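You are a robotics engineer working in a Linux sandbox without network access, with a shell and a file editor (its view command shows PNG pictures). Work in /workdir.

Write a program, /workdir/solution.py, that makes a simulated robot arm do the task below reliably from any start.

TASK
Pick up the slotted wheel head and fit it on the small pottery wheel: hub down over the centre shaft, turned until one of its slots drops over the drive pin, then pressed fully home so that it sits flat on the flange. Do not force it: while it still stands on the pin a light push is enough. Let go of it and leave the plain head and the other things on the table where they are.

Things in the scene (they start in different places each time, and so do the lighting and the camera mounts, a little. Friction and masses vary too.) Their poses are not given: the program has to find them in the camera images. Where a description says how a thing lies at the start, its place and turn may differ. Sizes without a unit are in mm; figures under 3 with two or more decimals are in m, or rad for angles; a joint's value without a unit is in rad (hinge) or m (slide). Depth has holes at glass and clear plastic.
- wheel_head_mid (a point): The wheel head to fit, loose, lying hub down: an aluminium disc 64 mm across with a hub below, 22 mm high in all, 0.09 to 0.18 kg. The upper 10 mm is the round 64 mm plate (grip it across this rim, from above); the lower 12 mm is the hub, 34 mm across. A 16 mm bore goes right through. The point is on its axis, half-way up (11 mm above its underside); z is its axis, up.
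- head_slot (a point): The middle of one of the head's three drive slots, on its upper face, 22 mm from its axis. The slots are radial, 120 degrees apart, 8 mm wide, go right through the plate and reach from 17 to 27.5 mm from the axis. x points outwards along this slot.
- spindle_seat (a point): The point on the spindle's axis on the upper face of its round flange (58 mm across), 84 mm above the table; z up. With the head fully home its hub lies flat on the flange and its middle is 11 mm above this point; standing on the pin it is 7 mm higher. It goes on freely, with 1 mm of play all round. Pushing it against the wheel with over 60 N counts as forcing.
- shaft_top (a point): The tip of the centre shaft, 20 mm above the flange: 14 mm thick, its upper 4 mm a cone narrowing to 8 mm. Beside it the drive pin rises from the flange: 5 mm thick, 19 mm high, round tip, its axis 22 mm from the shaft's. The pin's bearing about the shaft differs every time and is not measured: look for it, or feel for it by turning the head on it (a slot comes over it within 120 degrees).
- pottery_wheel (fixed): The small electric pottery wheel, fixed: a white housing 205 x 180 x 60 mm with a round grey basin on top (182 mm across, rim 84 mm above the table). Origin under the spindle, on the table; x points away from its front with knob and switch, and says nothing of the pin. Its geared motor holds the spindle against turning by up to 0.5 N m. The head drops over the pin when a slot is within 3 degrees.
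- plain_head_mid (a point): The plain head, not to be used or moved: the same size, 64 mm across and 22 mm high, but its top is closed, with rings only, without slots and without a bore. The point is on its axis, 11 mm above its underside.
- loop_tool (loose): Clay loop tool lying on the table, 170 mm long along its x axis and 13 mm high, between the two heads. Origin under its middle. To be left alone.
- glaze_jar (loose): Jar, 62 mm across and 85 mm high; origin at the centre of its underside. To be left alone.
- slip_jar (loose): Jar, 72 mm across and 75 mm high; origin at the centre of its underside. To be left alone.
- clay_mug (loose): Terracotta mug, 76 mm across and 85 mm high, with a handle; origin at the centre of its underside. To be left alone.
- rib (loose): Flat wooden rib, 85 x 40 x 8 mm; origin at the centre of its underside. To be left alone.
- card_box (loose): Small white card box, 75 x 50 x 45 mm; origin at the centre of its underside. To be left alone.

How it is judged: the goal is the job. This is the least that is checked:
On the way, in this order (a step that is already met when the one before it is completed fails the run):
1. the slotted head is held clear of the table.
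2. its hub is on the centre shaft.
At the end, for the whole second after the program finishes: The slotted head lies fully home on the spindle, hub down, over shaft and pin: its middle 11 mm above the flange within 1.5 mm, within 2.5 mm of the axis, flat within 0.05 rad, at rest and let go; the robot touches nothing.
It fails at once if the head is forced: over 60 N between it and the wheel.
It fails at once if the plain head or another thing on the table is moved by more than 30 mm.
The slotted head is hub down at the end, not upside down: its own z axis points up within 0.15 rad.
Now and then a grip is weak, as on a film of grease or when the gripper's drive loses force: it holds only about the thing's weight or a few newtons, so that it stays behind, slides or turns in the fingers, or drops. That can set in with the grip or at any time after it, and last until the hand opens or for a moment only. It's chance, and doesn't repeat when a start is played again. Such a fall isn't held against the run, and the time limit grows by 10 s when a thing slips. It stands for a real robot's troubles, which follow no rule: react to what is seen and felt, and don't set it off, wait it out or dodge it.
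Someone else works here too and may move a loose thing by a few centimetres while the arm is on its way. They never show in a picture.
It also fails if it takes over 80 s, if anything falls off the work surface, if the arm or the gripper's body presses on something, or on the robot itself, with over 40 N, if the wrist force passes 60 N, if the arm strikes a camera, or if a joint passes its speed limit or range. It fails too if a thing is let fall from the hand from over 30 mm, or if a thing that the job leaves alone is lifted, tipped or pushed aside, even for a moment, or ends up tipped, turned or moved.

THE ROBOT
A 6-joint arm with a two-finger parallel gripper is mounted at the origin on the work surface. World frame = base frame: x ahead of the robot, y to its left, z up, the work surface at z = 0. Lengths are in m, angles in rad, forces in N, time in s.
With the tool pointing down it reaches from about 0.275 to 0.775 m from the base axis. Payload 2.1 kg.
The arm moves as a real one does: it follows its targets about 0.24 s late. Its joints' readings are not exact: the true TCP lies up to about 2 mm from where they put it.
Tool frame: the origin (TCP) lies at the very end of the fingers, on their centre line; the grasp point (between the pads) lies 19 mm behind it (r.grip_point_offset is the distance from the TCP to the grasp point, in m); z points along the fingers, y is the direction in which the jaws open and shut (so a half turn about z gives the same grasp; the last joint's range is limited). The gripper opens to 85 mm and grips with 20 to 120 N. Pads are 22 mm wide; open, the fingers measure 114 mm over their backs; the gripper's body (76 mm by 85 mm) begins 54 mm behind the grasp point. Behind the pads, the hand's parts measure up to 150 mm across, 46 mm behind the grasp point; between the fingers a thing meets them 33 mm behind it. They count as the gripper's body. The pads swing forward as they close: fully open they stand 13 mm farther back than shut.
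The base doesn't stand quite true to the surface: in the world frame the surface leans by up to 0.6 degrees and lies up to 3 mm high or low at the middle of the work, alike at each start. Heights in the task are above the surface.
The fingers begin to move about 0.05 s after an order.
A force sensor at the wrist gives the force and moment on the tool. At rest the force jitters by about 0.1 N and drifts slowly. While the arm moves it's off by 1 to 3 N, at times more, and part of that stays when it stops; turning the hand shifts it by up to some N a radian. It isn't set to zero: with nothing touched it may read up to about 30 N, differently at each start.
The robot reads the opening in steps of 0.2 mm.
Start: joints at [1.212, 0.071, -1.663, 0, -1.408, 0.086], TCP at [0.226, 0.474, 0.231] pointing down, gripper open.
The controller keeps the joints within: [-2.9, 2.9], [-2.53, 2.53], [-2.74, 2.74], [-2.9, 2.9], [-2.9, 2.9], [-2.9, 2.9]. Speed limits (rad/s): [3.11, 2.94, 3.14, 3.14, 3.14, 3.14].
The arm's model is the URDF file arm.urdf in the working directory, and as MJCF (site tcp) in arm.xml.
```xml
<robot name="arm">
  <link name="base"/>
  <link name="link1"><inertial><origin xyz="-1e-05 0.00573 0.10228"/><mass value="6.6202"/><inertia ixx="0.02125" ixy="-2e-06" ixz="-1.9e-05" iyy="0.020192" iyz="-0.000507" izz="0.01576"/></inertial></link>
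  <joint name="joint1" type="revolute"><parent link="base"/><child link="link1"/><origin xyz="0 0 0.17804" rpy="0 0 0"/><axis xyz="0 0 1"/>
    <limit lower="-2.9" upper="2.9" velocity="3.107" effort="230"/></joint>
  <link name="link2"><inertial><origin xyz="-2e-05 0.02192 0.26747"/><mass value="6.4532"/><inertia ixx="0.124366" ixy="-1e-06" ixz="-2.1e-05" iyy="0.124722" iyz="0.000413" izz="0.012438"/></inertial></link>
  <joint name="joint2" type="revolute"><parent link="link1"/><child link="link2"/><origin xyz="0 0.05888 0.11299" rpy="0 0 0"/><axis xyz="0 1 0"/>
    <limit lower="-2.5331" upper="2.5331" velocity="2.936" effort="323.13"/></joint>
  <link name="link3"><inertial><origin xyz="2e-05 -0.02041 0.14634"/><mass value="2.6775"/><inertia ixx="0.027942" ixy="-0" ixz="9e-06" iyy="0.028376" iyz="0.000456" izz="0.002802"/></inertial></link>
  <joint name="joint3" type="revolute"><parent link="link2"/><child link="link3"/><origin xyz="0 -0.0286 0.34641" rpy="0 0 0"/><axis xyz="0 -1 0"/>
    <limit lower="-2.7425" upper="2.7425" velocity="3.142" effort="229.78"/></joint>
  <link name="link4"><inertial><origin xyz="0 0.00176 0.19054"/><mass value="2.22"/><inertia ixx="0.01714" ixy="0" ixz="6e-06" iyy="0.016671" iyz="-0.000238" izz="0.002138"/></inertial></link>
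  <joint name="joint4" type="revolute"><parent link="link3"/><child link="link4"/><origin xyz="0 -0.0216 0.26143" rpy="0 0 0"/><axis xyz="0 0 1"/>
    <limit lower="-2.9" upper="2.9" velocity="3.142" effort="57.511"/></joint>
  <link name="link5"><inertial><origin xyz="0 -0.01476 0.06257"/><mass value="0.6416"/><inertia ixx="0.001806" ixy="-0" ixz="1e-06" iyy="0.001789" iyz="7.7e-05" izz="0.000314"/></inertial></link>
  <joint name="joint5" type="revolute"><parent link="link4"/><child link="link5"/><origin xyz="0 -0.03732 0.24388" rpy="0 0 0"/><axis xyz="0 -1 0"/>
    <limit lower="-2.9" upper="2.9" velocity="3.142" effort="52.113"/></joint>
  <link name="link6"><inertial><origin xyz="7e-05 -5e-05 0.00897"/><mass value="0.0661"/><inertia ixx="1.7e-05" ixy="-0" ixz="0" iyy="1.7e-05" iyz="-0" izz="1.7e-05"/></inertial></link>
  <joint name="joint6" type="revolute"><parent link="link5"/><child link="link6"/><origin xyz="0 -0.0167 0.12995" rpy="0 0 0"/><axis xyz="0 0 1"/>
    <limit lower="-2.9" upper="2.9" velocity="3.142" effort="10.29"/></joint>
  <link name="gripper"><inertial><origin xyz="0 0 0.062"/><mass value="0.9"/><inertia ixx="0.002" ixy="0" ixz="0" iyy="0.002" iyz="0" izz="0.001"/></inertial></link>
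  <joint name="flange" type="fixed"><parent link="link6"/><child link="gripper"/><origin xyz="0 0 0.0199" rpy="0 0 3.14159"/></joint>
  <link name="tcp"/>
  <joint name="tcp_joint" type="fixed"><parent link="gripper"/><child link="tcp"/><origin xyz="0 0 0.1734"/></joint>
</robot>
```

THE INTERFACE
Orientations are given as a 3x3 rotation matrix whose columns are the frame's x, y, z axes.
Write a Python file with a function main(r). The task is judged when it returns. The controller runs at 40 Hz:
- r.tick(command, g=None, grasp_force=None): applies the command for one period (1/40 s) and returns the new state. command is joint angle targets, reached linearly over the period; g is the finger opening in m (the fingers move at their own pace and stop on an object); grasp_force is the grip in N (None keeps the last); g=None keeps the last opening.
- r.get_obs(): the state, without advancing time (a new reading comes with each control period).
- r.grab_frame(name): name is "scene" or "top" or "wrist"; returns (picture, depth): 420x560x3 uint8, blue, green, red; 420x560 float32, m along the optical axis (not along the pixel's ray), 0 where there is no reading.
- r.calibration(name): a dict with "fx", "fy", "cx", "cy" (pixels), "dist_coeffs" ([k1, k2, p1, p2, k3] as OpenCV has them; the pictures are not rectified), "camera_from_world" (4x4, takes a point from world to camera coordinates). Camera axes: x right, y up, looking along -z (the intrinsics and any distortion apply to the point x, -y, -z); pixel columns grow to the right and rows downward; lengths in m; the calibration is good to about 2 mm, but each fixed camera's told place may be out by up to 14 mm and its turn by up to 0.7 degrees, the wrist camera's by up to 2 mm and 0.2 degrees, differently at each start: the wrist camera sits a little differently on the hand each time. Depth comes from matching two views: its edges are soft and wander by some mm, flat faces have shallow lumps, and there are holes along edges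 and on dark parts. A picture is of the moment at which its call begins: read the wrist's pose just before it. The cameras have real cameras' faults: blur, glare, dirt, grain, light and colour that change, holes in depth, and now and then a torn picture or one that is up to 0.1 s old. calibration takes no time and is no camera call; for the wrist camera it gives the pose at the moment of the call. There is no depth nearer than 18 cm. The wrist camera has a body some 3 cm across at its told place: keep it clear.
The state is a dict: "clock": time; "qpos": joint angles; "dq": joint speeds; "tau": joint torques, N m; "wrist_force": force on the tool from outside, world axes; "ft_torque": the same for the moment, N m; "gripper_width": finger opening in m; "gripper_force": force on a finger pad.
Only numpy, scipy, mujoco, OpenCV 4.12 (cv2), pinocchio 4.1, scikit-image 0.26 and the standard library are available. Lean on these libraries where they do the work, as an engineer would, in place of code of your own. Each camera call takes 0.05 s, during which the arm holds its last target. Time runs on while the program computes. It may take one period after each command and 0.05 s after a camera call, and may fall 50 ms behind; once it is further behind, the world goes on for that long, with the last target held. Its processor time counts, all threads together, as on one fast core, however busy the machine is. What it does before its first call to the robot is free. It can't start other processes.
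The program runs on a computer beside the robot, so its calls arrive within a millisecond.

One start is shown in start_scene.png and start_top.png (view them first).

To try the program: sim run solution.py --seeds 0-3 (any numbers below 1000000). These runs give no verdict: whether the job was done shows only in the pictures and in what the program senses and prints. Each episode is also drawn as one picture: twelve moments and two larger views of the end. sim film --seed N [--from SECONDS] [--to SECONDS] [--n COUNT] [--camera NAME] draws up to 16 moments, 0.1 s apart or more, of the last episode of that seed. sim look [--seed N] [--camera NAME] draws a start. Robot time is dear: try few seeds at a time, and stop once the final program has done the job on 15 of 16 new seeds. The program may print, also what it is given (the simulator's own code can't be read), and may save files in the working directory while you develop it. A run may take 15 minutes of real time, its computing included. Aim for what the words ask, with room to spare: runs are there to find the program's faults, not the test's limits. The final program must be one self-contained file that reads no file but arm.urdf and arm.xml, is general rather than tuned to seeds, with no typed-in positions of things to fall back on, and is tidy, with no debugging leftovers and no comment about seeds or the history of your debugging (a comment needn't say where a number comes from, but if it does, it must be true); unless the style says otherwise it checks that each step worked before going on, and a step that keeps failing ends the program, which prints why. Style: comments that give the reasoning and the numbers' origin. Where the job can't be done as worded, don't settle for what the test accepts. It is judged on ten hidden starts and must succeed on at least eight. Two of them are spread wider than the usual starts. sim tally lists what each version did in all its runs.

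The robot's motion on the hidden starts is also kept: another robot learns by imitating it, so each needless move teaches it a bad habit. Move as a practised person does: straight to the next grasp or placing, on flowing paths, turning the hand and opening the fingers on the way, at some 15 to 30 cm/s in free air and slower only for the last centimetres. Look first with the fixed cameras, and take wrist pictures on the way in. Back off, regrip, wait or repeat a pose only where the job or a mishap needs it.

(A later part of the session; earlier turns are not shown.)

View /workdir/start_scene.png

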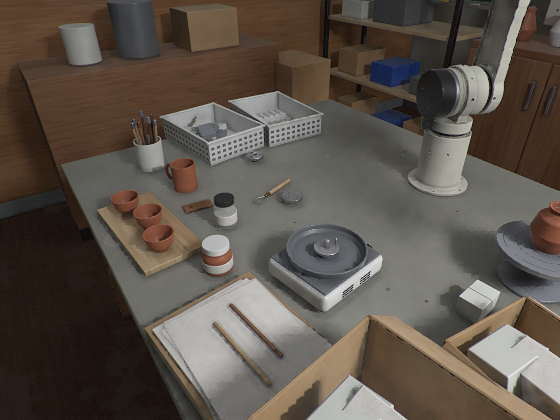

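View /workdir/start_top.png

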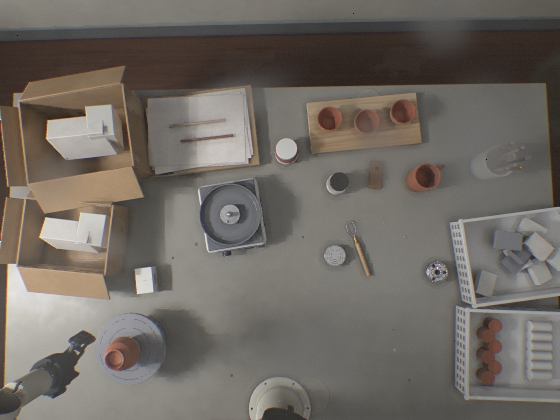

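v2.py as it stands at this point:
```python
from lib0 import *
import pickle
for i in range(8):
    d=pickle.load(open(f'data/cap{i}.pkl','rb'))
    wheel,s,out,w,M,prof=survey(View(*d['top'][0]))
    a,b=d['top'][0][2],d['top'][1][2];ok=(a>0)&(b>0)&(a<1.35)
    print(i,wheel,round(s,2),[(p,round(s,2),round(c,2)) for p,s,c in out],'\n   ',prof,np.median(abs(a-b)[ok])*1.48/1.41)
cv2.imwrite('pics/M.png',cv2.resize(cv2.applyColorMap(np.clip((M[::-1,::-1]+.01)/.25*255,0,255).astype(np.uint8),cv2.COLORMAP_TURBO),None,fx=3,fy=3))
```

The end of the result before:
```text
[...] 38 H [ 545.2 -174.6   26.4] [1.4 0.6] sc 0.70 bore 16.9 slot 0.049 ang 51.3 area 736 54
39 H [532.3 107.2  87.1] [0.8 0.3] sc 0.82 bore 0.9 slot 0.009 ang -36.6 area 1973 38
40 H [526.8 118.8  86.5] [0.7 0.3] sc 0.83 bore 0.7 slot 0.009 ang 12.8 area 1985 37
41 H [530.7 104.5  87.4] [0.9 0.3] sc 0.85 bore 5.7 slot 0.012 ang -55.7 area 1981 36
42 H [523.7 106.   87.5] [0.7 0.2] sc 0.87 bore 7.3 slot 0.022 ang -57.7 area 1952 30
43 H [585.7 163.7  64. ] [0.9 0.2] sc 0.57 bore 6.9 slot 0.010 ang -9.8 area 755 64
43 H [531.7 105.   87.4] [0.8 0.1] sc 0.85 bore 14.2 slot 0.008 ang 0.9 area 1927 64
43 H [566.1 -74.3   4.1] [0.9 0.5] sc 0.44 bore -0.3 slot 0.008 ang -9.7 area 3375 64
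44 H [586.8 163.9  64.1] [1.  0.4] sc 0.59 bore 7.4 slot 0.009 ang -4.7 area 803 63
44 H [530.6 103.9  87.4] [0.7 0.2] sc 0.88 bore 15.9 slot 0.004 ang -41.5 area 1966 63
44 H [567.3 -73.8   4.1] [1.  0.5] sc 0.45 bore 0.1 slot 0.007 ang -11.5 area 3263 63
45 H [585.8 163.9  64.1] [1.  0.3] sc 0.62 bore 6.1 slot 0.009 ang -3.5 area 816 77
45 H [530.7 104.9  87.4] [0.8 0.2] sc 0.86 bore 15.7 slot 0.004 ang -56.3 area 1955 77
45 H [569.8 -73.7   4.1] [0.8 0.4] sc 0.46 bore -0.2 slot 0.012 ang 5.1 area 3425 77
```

```bash
cd /workdir; cat > solution.py <<'E'
import cv2
import mujoco
import numpy as np
from scipy import ndimage
from scipy.optimize import least_squares
from scipy.spatial.transform import Rotation

cv2.setNumThreads(1)

HEAD_R, HEAD_H, BORE_R, HUB_R = 0.032, 0.022, 0.008, 0.017
FLANGE_R, FLANGE_Z, SHAFT_H = 0.029, 0.084, 0.020
PIN_ORBIT, PIN_H = 0.022, 0.019
PITCH = 2 * np.pi / 3
DT = 1 / 40
UP = np.array([0.0, 0.0, 1.0])
OPENING = 0.080
GRIP = 30.0
GRASP_DEPTH = 0.020
CRUISE = 0.28
ACCEL = 0.7


class Failure(Exception):
    pass


def wrap(angle, period=2 * np.pi):
    return (angle + period / 2) % period - period / 2


def frame(pose):
    x, y, z, a, b, spin = pose
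    c = np.sqrt(1 - a * a - b * b)
    lean = np.array([[1 - a * a / (1 + c), -a * b / (1 + c), a],
                     [-a * b / (1 + c), 1 - b * b / (1 + c), b],
                     [-a, -b, c]])
    cos, sin = np.cos(spin), np.sin(spin)
    T = np.eye(4)
    T[:3, :3] = lean @ [[cos, -sin, 0], [sin, cos, 0], [0, 0, 1]]
    T[:3, 3] = x, y, z
    return T


def pose_of(T, near=0.0):
    pose = np.r_[T[:3, 3], T[:2, 2], 0.0]
    x, y, _ = T[:3, 0] @ frame(pose)[:3, :3]
    pose[5] = near + wrap(np.arctan2(y, x) - near)
    return pose


def raised(pose, height):
    return pose + np.r_[height * frame(pose)[:3, 2], 0, 0, 0]


def apply(T, points):
    return points @ T[:3, :3].T + T[:3, 3]


def polar(radius, angle, z=0.0):
    return np.stack(np.broadcast_arrays(radius * np.cos(angle), radius * np.sin(angle), z), -1)


def grid(half, step):
    a = np.arange(-round(half / step), round(half / step) + 1) * step
    x, y = np.meshgrid(a, a, indexing="ij")
    return np.stack([x, y, 0 * x], -1)


def ring_mean(image, step, inner, outer):
    radius = np.linalg.norm(grid(outer, step), axis=-1)
    kernel = ((radius >= inner) & (radius < outer)).astype(np.float32)
    return cv2.filter2D(image.astype(np.float32), -1, kernel / kernel.sum(), borderType=cv2.BORDER_CONSTANT)


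def peak(image):
    return np.unravel_index(image.argmax(), image.shape)


def fit_plane(points):
    keep = np.ones(len(points), bool)
    for _ in range(5):
        centre = points[keep].mean(0)
        normal = np.linalg.eigh(np.cov(points[keep].T))[1][:, 0]
        error = np.abs((points - centre) @ normal)
        keep = error < max(0.001, 2.5 * np.median(error[keep]))
    return np.r_[centre, normal[:2] * np.sign(normal[2]), 0.0]


class View:
    rays = {}

    def __init__(self, name, calibration, picture, depth):
        c = calibration
        self.depth = depth
        self.grey = cv2.cvtColor(picture, cv2.COLOR_BGR2GRAY).astype(np.float32)
        self.K = np.array([[c["fx"], 0, c["cx"]], [0, c["fy"], c["cy"]], [0, 0, 1]])
        self.distortion = np.asarray(c["dist_coeffs"], float)
        self.from_world = np.diag([1.0, -1, -1, 1]) @ c["camera_from_world"]
        self.to_world = np.linalg.inv(self.from_world)
        self.eye = self.to_world[:3, 3]
        self.name = name

    def project(self, T, points):
        x, y, z = np.moveaxis(apply(self.from_world @ T, points), -1, 0)
        x, y = x / z, y / z
        k1, k2, p1, p2, k3 = self.distortion
        r2 = x * x + y * y
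        radial = 1 + r2 * (k1 + r2 * (k2 + r2 * k3))
        u = self.K[0, 0] * (x * radial + 2 * p1 * x * y + p2 * (r2 + 2 * x * x)) + self.K[0, 2]
        v = self.K[1, 1] * (y * radial + p1 * (r2 + 2 * y * y) + 2 * p2 * x * y) + self.K[1, 2]
        return u.astype(np.float32), v.astype(np.float32), z

    def shade(self, T, points, image=None):
        u, v, _ = self.project(T, points)
        return cv2.remap(self.grey if image is None else image, u, v, cv2.INTER_LINEAR, borderMode=cv2.BORDER_REPLICATE)

    def relief(self, T, points):
        u, v, z = self.project(T, points)
        depth = cv2.remap(self.depth, u, v, cv2.INTER_NEAREST)
        return np.where(depth > 0, ((self.eye - T[:3, 3]) @ T[:3, 2]) * (1 - depth / z), np.nan)

    def cloud(self):
        if self.name not in View.rays:
            rows, columns = self.depth.shape
            uv = np.stack(np.meshgrid(np.arange(0.0, columns, 2), np.arange(0.0, rows, 2)), -1)
            xy = cv2.undistortPoints(uv.reshape(-1, 1, 2), self.K, self.distortion).reshape(uv.shape)
            View.rays[self.name] = np.dstack([xy, np.ones(uv.shape[:2])]).astype(np.float32)
        depth = np.where(self.depth > 0, self.depth, cv2.medianBlur(self.depth, 5))
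        valid = cv2.erode((depth > 0).astype(np.uint8), np.ones((3, 3), np.uint8))[::2, ::2] > 0
        points = View.rays[self.name] * cv2.blur(depth, (3, 3))[::2, ::2, None]
        return cv2.transform(points, self.to_world[:3]), valid


class Survey:
    STEP = 0.004
    CORNER = np.array([0.0, -0.8])
    SHAPE = (213, 401)

    def __init__(self, view):
        self.view = view
        points, valid = view.cloud()
        points = points[valid].astype(float)
        reach = np.hypot(points[:, 0], points[:, 1])
        self.table = frame(fit_plane(points[(np.abs(points[:, 2]) < 0.04) & (reach < 0.775)][::4]))
        height = (points - self.table[:3, 3]) @ self.table[:3, 2]
        cell = np.round((points[:, :2] - self.CORNER) / self.STEP).astype(int)
        inside = ((cell >= 0) & (cell < self.SHAPE)).all(1) & (height > -0.05)
        heights = np.full(self.SHAPE, -1.0)
        np.maximum.at(heights, tuple(cell[inside].T), height[inside])
        nearest = ndimage.distance_transform_edt(heights == -1, return_distances=False, return_indices=True)
        self.heights = heights[tuple(nearest)]
        self.xy = np.moveaxis(np.indices(self.SHAPE), 0, -1) * self.STEP + self.CORNER
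        self.reachable = np.abs(np.linalg.norm(self.xy, axis=-1) - 0.525) < 0.27

    def match(self, *rings):
        return self.reachable * np.mean([
            ring_mean(np.exp(-0.5 * ((self.heights - height) / 0.008) ** 2), self.STEP, inner, outer)
            for inner, outer, height in rings], axis=0)

    def pose(self, cell, height):
        xy, origin, normal = self.xy[cell], self.table[:3, 3], self.table[:3, 2]
        return np.r_[xy, origin[2] - (xy - origin[:2]) @ normal[:2] + height, 0, 0, 0]

    def spindle(self):
        score = self.match((0, 0.026, FLANGE_Z), (0.035, 0.075, 0.065), (0.08, 0.09, 0.071), (0.14, 0.17, 0))
        if score.max() < 0.55:
            return None
        return self.pose(peak(score), FLANGE_Z)

    def head(self):
        score = self.match((0.008, 0.028, 0.02), (0.04, 0.052, 0))
        found = []
        while score.max() > 0.65 and len(found) < 6:
            cell = peak(score)
            pose = self.pose(cell, HEAD_H)
            face = self.view.shade(frame(pose), polar(np.linspace(0.003, 0.022, 8), np.linspace(0, 6.2, 40)[:, None]))
            found.append((score[cell] + min(face.std() / face.mean(), 0.25), pose))
            score[np.linalg.norm(self.xy - pose[:2], axis=-1) < 0.05] = 0
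        return max(found, key=lambda f: f[0])[1] if found else None


def see_spindle(view, guess):
    step = 0.0015
    points, T = grid(0.075, step), frame(guess)
    height = view.relief(T, points)
    on_flange, on_floor = np.abs(height) < 0.009, np.abs(height + 0.019) < 0.009
    sign = on_flange * 1.0 - on_floor
    score = ring_mean(sign, step, 0.012, 0.028) - ring_mean(sign, step, 0.030, 0.044)
    cell = peak(score)
    face = on_flange & (np.linalg.norm(points - points[cell], axis=-1) < 0.025)
    if score[cell] < 0.9 or face.sum() < 200:
        return None
    eye = apply(np.linalg.inv(T), view.eye)
    on_ray = lambda p, h: apply(T, eye + (p - eye) * (1 - h / eye[2]))
    pose = fit_plane(on_ray(points[face], height[face][:, None]))
    pose[:3] = on_ray(points[cell], np.median(height[face]))

    T = frame(pose)
    angles = np.radians(np.arange(0, 360, 4))[:, None]
    sides = view.relief(T, polar(FLANGE_R + np.array([-0.005, 0.005]), angles))
    angles = angles[(np.abs(sides[:, 0]) < 0.004) & (sides[:, 1] < -0.01)]
    if len(angles) < 40:
        return None
    radii = FLANGE_R + np.linspace(-0.004, 0.004, 33)
    edge = radii[ndimage.gaussian_filter1d(view.shade(T, polar(radii, angles)), 2, order=1).argmin(1)]
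    outward = np.hstack([np.cos(angles), np.sin(angles)])
    fit = least_squares(lambda shift: outward @ shift + FLANGE_R - edge, np.zeros(2), lambda _: outward,
                        loss="cauchy", f_scale=0.0005, x_scale=0.001, max_nfev=12)
    if (np.abs(fit.fun) < 0.001).mean() < 0.6:
        return None
    pose[:3] = apply(T, np.r_[fit.x, 0])

    T, step = frame(pose), 0.0006
    points = grid(0.042, step)
    height = view.relief(T, points)
    valid = height < 0.03
    blur = lambda image: cv2.GaussianBlur(image.astype(np.float32), (0, 0), 2)
    height = blur(np.where(valid, np.clip(height, 0, PIN_H), 0)) / np.maximum(blur(valid), 0.2)
    bearings, levels = np.radians(np.arange(0, 360, 0.5)), np.linspace(0.006, 0.017, 6)
    eye = apply(np.linalg.inv(T), view.eye)
    seen = eye + (polar(PIN_ORBIT, bearings[:, None], levels) - eye) * (eye[2] / (eye[2] - levels))[:, None]
    along = ndimage.map_coordinates(height, np.moveaxis(seen[..., :2] - points[0, 0, :2], -1, 0) / step, order=1)
    score = ndimage.gaussian_filter1d(np.average(along, axis=1, weights=levels ** 2), 4, mode="wrap")
    pose[5] = bearings[score.argmax()] if score.max() > 0.008 else np.nan
    return pose


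def see_head(view, near):
    points, valid = view.cloud()
    normal = np.cross(np.gradient(points, axis=1), np.gradient(points, axis=0))
    area = np.linalg.norm(normal, axis=-1)
    flat = (np.abs(normal[..., 2]) > 0.7 * area) & ndimage.binary_erosion(valid)
    count, labels = cv2.connectedComponents(flat.astype(np.uint8), connectivity=4)
    sizes = np.bincount(labels[flat], area[flat], count)
    patches = [points[labels == i].astype(float) for i in np.flatnonzero((sizes > 0.001) & (sizes < 0.0033))]
    patches.sort(key=lambda patch: np.linalg.norm(patch.mean(0) - near[:3]))
    for patch in patches[:3]:
        pose, step = fit_plane(patch), 0.001
        plane = grid(0.05, step)
        height = view.relief(frame(pose), plane)
        sign = (np.abs(height) < 0.003) * 1.0 - (height < -0.003)
        score = ring_mean(sign, step, HEAD_R - 0.005, HEAD_R) - ring_mean(sign, step, HEAD_R, HEAD_R + 0.005)
        if score.max() < 0.9:
            continue
        pose[:3] = apply(frame(pose), np.average(plane, (0, 1), np.maximum(score - 0.9 * score.max(), 0)))
        angles = np.radians(np.arange(0, 360, 2))
        height = view.relief(frame(pose), polar(np.linspace(0.019, 0.026, 6), angles[:, None]))
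        dip = np.nan_to_num(np.clip(-height / 0.006, 0, 1), nan=0.3).mean(1)
        slots = np.mean(dip * np.exp(3j * angles))
        if abs(slots) < 0.06:
            continue
        pose[5] = np.angle(slots) / 3
        return pose, points[::2, ::2][valid[::2, ::2]]
    return None, None


def consensus(poses, period):
    poses = np.array(poses)
    agree = np.linalg.norm(poses[:, None, :3] - poses[:, :3], axis=-1) < 0.003
    group = poses[agree[::-1][agree[::-1].sum(1).argmax()]]
    pose = np.median(group, axis=0)
    spins = poses[np.isfinite(poses[:, 5]), 5]
    if len(spins):
        apart = wrap(spins - spins[:, None], period)
        middle = np.abs(apart).sum(1).argmin()
        pose[5] = spins[middle] + apart[middle][np.abs(apart[middle]) < 0.07].mean()
    return pose, len(group)


class Robot:
    FLIP = np.diag([1.0, -1, -1])

    def __init__(self, r):
        self.model = mujoco.MjModel.from_xml_path("arm.xml")
        self.data = mujoco.MjData(self.model)
        self.r = r
        self.state = r.get_obs()
        self.joints = np.array(self.state["qpos"])
        self.target = pose_of(self.kinematics(self.joints))
        self.last_picture = -1.0

    clock = property(lambda self: self.state["clock"])
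    force = property(lambda self: np.asarray(self.state["wrist_force"]))
    width = property(lambda self: self.state["gripper_width"])
    hand = property(lambda self: pose_of(self.kinematics(self.state["qpos"]), self.target[5]))

    def kinematics(self, joints):
        self.data.qpos[:] = joints
        mujoco.mj_kinematics(self.model, self.data)
        T = np.eye(4)
        T[:3, :3] = self.data.site("tcp").xmat.reshape(3, 3) @ self.FLIP
        T[:3, 3] = self.data.site("tcp").xpos
        return T

    def send(self, pose=None, opening=None):
        if pose is not None:
            goal, jacobian, joints = frame(pose), np.zeros((6, 6)), self.joints.copy()
            for _ in range(3):
                T = self.kinematics(joints)
                mujoco.mj_comPos(self.model, self.data)
                mujoco.mj_jacSite(self.model, self.data, jacobian[:3], jacobian[3:], self.model.site("tcp").id)
                error = np.r_[goal[:3, 3] - T[:3, 3], Rotation.from_matrix(goal[:3, :3] @ T[:3, :3].T).as_rotvec()]
                joints += np.linalg.solve(jacobian, error)
            self.joints, self.target = joints, np.array(pose)
        self.state = self.r.tick(self.joints, opening, GRIP)

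    def picture_due(self, interval=0.15):
        return self.clock - self.last_picture > interval - DT / 2

    def look(self, name):
        self.state = self.r.get_obs()
        self.last_picture = self.clock
        return View(name, self.r.calibration(name), *self.r.grab_frame(name))


class Stroke:
    RATE = np.array([0.15, 0.15, 0.15, 0.6, 0.6, 1.3])
    GAIN = 8.0

    def __init__(self, robot, corners, goal, end_speed=0.0, turn_after=0.0):
        self.robot, self.turn_after = robot, turn_after
        nodes = [robot.target[:3]] + [corner for corner, _, _ in corners] + [goal[:3]]
        t = np.linspace(0, 1, 40)[:, None]
        path = [nodes[0][None]]
        for (corner, before, after), last, following in zip(corners, nodes, nodes[2:]):
            a, b = corner + before * (last - corner), corner + after * (following - corner)
            path.append((1 - t) ** 2 * a + 2 * t * (1 - t) * corner + t ** 2 * b)
        path = np.vstack(path + [nodes[-1][None]])
        along = np.r_[0, np.cumsum(np.linalg.norm(np.diff(path, axis=0), axis=1))]
        self.length = max(along[-1], 1e-4)
        self.marks, step = np.linspace(0, self.length, int(self.length / 0.002) + 3, retstep=True)
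        self.path = np.stack([np.interp(self.marks, along, axis) for axis in path.T], -1)
        bend = np.linalg.norm(np.gradient(np.gradient(self.path, step, axis=0), step, axis=0), axis=1)
        limit = np.minimum(CRUISE ** 2, ACCEL / np.maximum(bend, 1e-6))
        limit[-1] = end_speed ** 2
        braking = ACCEL * self.marks
        self.limit = np.minimum.accumulate((limit + braking)[::-1])[::-1] - braking
        self.travelled = self.speed = 0.0
        self.shift, self.shift_rate = np.r_[0, 0, 0, robot.target[3:]], np.zeros(6)
        self.lacking = goal - np.r_[self.path[-1], 0, 0, 0] - self.shift
        self.clock = robot.r.get_obs()["clock"]

    left = property(lambda self: self.length - self.travelled)
    lined_up = property(lambda self: (np.abs(self.lacking) < self.RATE * 0.03).all())
    done = property(lambda self: self.left <= 0 and self.lined_up)

    def advance(self, goal, stop_short=0.0, opening=None):
        now = self.robot.r.get_obs()["clock"]
        for _ in range(int(np.clip(round((now - self.clock) / DT), 1, 4))):
            wanted = np.interp(self.travelled + self.speed * DT, self.marks, self.limit)
            if stop_short:
                wanted = min(wanted, 2 * ACCEL * max(self.left - stop_short - self.speed * DT, 0))
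            floor = 0.0 if stop_short else 0.01
            self.speed = np.clip(max(np.sqrt(max(wanted, 0)), floor), self.speed - 2 * ACCEL * DT, self.speed + ACCEL * DT)
            self.travelled = min(self.travelled + self.speed * DT, self.length)
            self.lacking = goal - np.r_[self.path[-1], 0, 0, 0] - self.shift
            rate = np.minimum(np.minimum(self.GAIN * np.abs(self.lacking), self.RATE), np.sqrt(4 * self.RATE * np.abs(self.lacking)))
            rate *= np.sign(self.lacking) * (self.travelled >= self.turn_after)
            self.shift_rate += np.clip(rate - self.shift_rate, -4 * self.RATE * DT, 4 * self.RATE * DT)
            self.shift += self.shift_rate * DT
        self.clock = now
        position = [np.interp(self.travelled, self.marks, axis) for axis in self.path.T]
        self.robot.send(np.r_[position, 0, 0, 0] + self.shift, opening)


def main(r):
    robot = Robot(r)
    survey = Survey(robot.look("top"))
    spindle, head = survey.spindle(), survey.head()
    print("top", spindle, head)
    start = robot.target.copy()
    yaw = start[5]
    goal = raised(head, -GRASP_DEPTH); goal[5] = yaw
    via = np.r_[spindle[:2] - [0.02, 0], start[2]]
    stroke = Stroke(robot, [(via, 0.5, 0.5), (goal[:3] + 0.13 * UP, 0.5, 0.65)], goal)
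    heads, spindles = [], []
    while not stroke.done:
        stroke.advance(goal, opening=OPENING)
        hand = robot.hand
        if robot.picture_due():
            ws = np.linalg.norm(hand[:2] - spindle[:2]) < 0.18
            wh = np.linalg.norm(hand[:2] - head[:2]) < 0.2 and hand[2] > head[2] + 0.04
            if ws or wh:
                view = robot.look("wrist")
            if ws:
                s = see_spindle(view, spindle)
                if s is not None:
                    spindles.append(s); spindle, n = consensus(spindles, 2 * np.pi); print("S", robot.clock, s.round(4))
            if wh:
                h, _ = see_head(view, head)
                if h is not None:
                    heads.append(h); head, n = consensus(heads[-6:], PITCH); print("H", robot.clock, h.round(4))
                    goal = raised(head, -GRASP_DEPTH); goal[5] = yaw
    while np.linalg.norm(robot.hand[:3] - goal[:3]) > 0.002:
        stroke.advance(goal)
    for _ in range(14):
        robot.send(goal, 0.0)
    held = np.linalg.inv(frame(robot.hand)) @ frame(head)
    print("held", pose_of(held), robot.width)

    def home():
        pose = pose_of(frame(raised(spindle, HEAD_H)) @ np.linalg.inv(held))
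        pose[5] = yaw + wrap(pose[5] - yaw, PITCH)
        return pose
    goal = raised(home(), SHAFT_H + 0.005)
    stroke = Stroke(robot, [(robot.target[:3] + 0.13 * UP, 0.7, 0.5), (goal[:3] + 0.06 * UP, 0.5, 0.8)], goal, 0.02, 0.05)
    while not stroke.done:
        stroke.advance(goal)
        if robot.picture_due():
            s = see_spindle(robot.look("wrist"), spindle)
            if s is not None:
                spindles += [s, s]; spindle, n = consensus(spindles, 2 * np.pi); print("S", robot.clock, s.round(4))
                goal = raised(home(), SHAFT_H + 0.005)
    bias = robot.force
    h = SHAFT_H + 0.005
    while h > -0.008:
        h -= 0.015 * DT
        robot.send(raised(home(), h))
        f = robot.force - bias
        print("%.3f cmd %.2f at" % (robot.clock, h * 1000), ((robot.hand - home())[:3] * 1000).round(2), f.round(1))
        if np.linalg.norm(f) > 6:
            break
    h = (robot.hand - home())[2]
    for _ in range(20):
        robot.send(raised(home(), h))
        print("%.3f cmd %.2f at" % (robot.clock, h * 1000), ((robot.hand - home())[:3] * 1000).round(2), (robot.force - bias).round(1))
    robot.look("wrist")
    for _ in range(10):
        robot.send(opening=OPENING)
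    goal = raised(robot.target, 0.08)
    stroke = Stroke(robot, [], goal)
    for _ in range(40):
        stroke.advance(goal)
        if robot.picture_due():
            print(see_head(robot.look("wrist"), spindle)[0])
E
cat > harness_tail.py <<'E'

_main = main
class _Rec:
    def __init__(s, r): s.r=r; s.log=[]; s.fr=[]; s.grip_point_offset=r.grip_point_offset
    def tick(s,q,g=None,f=None):
        o=s.r.tick(q,g,f); s.log.append((np.array(q),g,o)); return o
    def get_obs(s): return s.r.get_obs()
    def calibration(s,n): return s.r.calibration(n)
    def grab_frame(s,n):
        o=s.r.get_obs();c=s.r.calibration(n);im,de=s.r.grab_frame(n);s.fr.append((n,o,c,im,de));return im,de
def main(r):
    import os,pickle
    np.set_printoptions(suppress=True,precision=4,linewidth=200)
    rec=_Rec(r)
    try: _main(rec)
    finally:
        i=0
        while os.path.exists(f'data/r{i}'): i+=1
        os.mkdir(f'data/r{i}');print('saved',i)
        pickle.dump(dict(log=rec.log),open(f'data/r{i}/log.pkl','wb'))
        for k,f in enumerate(rec.fr): pickle.dump(f,open(f'data/r{i}/f{k:03d}.pkl','wb'))
E
cat > go.sh <<'E'
cat solution.py harness_tail.py > dev.py; sim run dev.py --seeds $1
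E
cat > v7.py <<'E'
from solution import *
import pickle,time
for i in range(8):
    d=pickle.load(open(f'data/cap{i}.pkl','rb'));t=time.time()
    s=Survey(View('top',*d['top'][0]));print(s.spindle(),s.head(),time.time()-t, s.match((0, 0.026, FLANGE_Z), (0.035, 0.075, 0.065), (0.08, 0.09, 0.071), (0.14, 0.17, 0)).max())
E
python3 v7.py
```

```text
[0.596      0.116      0.09232557 0.         0.         0.        ] [ 0.512     -0.076      0.0315018  0.         0.         0.       ] 0.22206902503967285 0.8788911
[0.532      0.1        0.09126829 0.         0.         0.        ] [ 0.56       -0.208       0.03207583  0.          0.          0.        ] 0.17756175994873047 0.91732985
[0.56       0.216      0.08487838 0.         0.         0.        ] [ 0.396      -0.264       0.02114614  0.          0.          0.        ] 0.17769408226013184 0.8765193
[0.56       0.12       0.09503503 0.         0.         0.        ] [ 0.572      -0.412       0.03323952  0.          0.          0.        ] 0.1846308708190918 0.90714496
[0.608      0.144      0.07921074 0.         0.         0.        ] [ 0.432      -0.228       0.01981865  0.          0.          0.        ] 0.18488621711730957 0.8487638
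[0.6       0.184     0.0726342 0.        0.        0.       ] [ 0.432      -0.112       0.01294136  0.          0.          0.        ] 0.21469879150390625 0.8667028
[0.572      0.12       0.08423395 0.         0.         0.        ] [ 0.548     -0.32       0.0271266  0.         0.         0.       ] 0.17805242538452148 0.902877
[0.58       0.188      0.08781346 0.         0.         0.        ] [ 0.532      -0.336       0.02753481  0.          0.          0.        ] 0.17426204681396484 0.87108207
```

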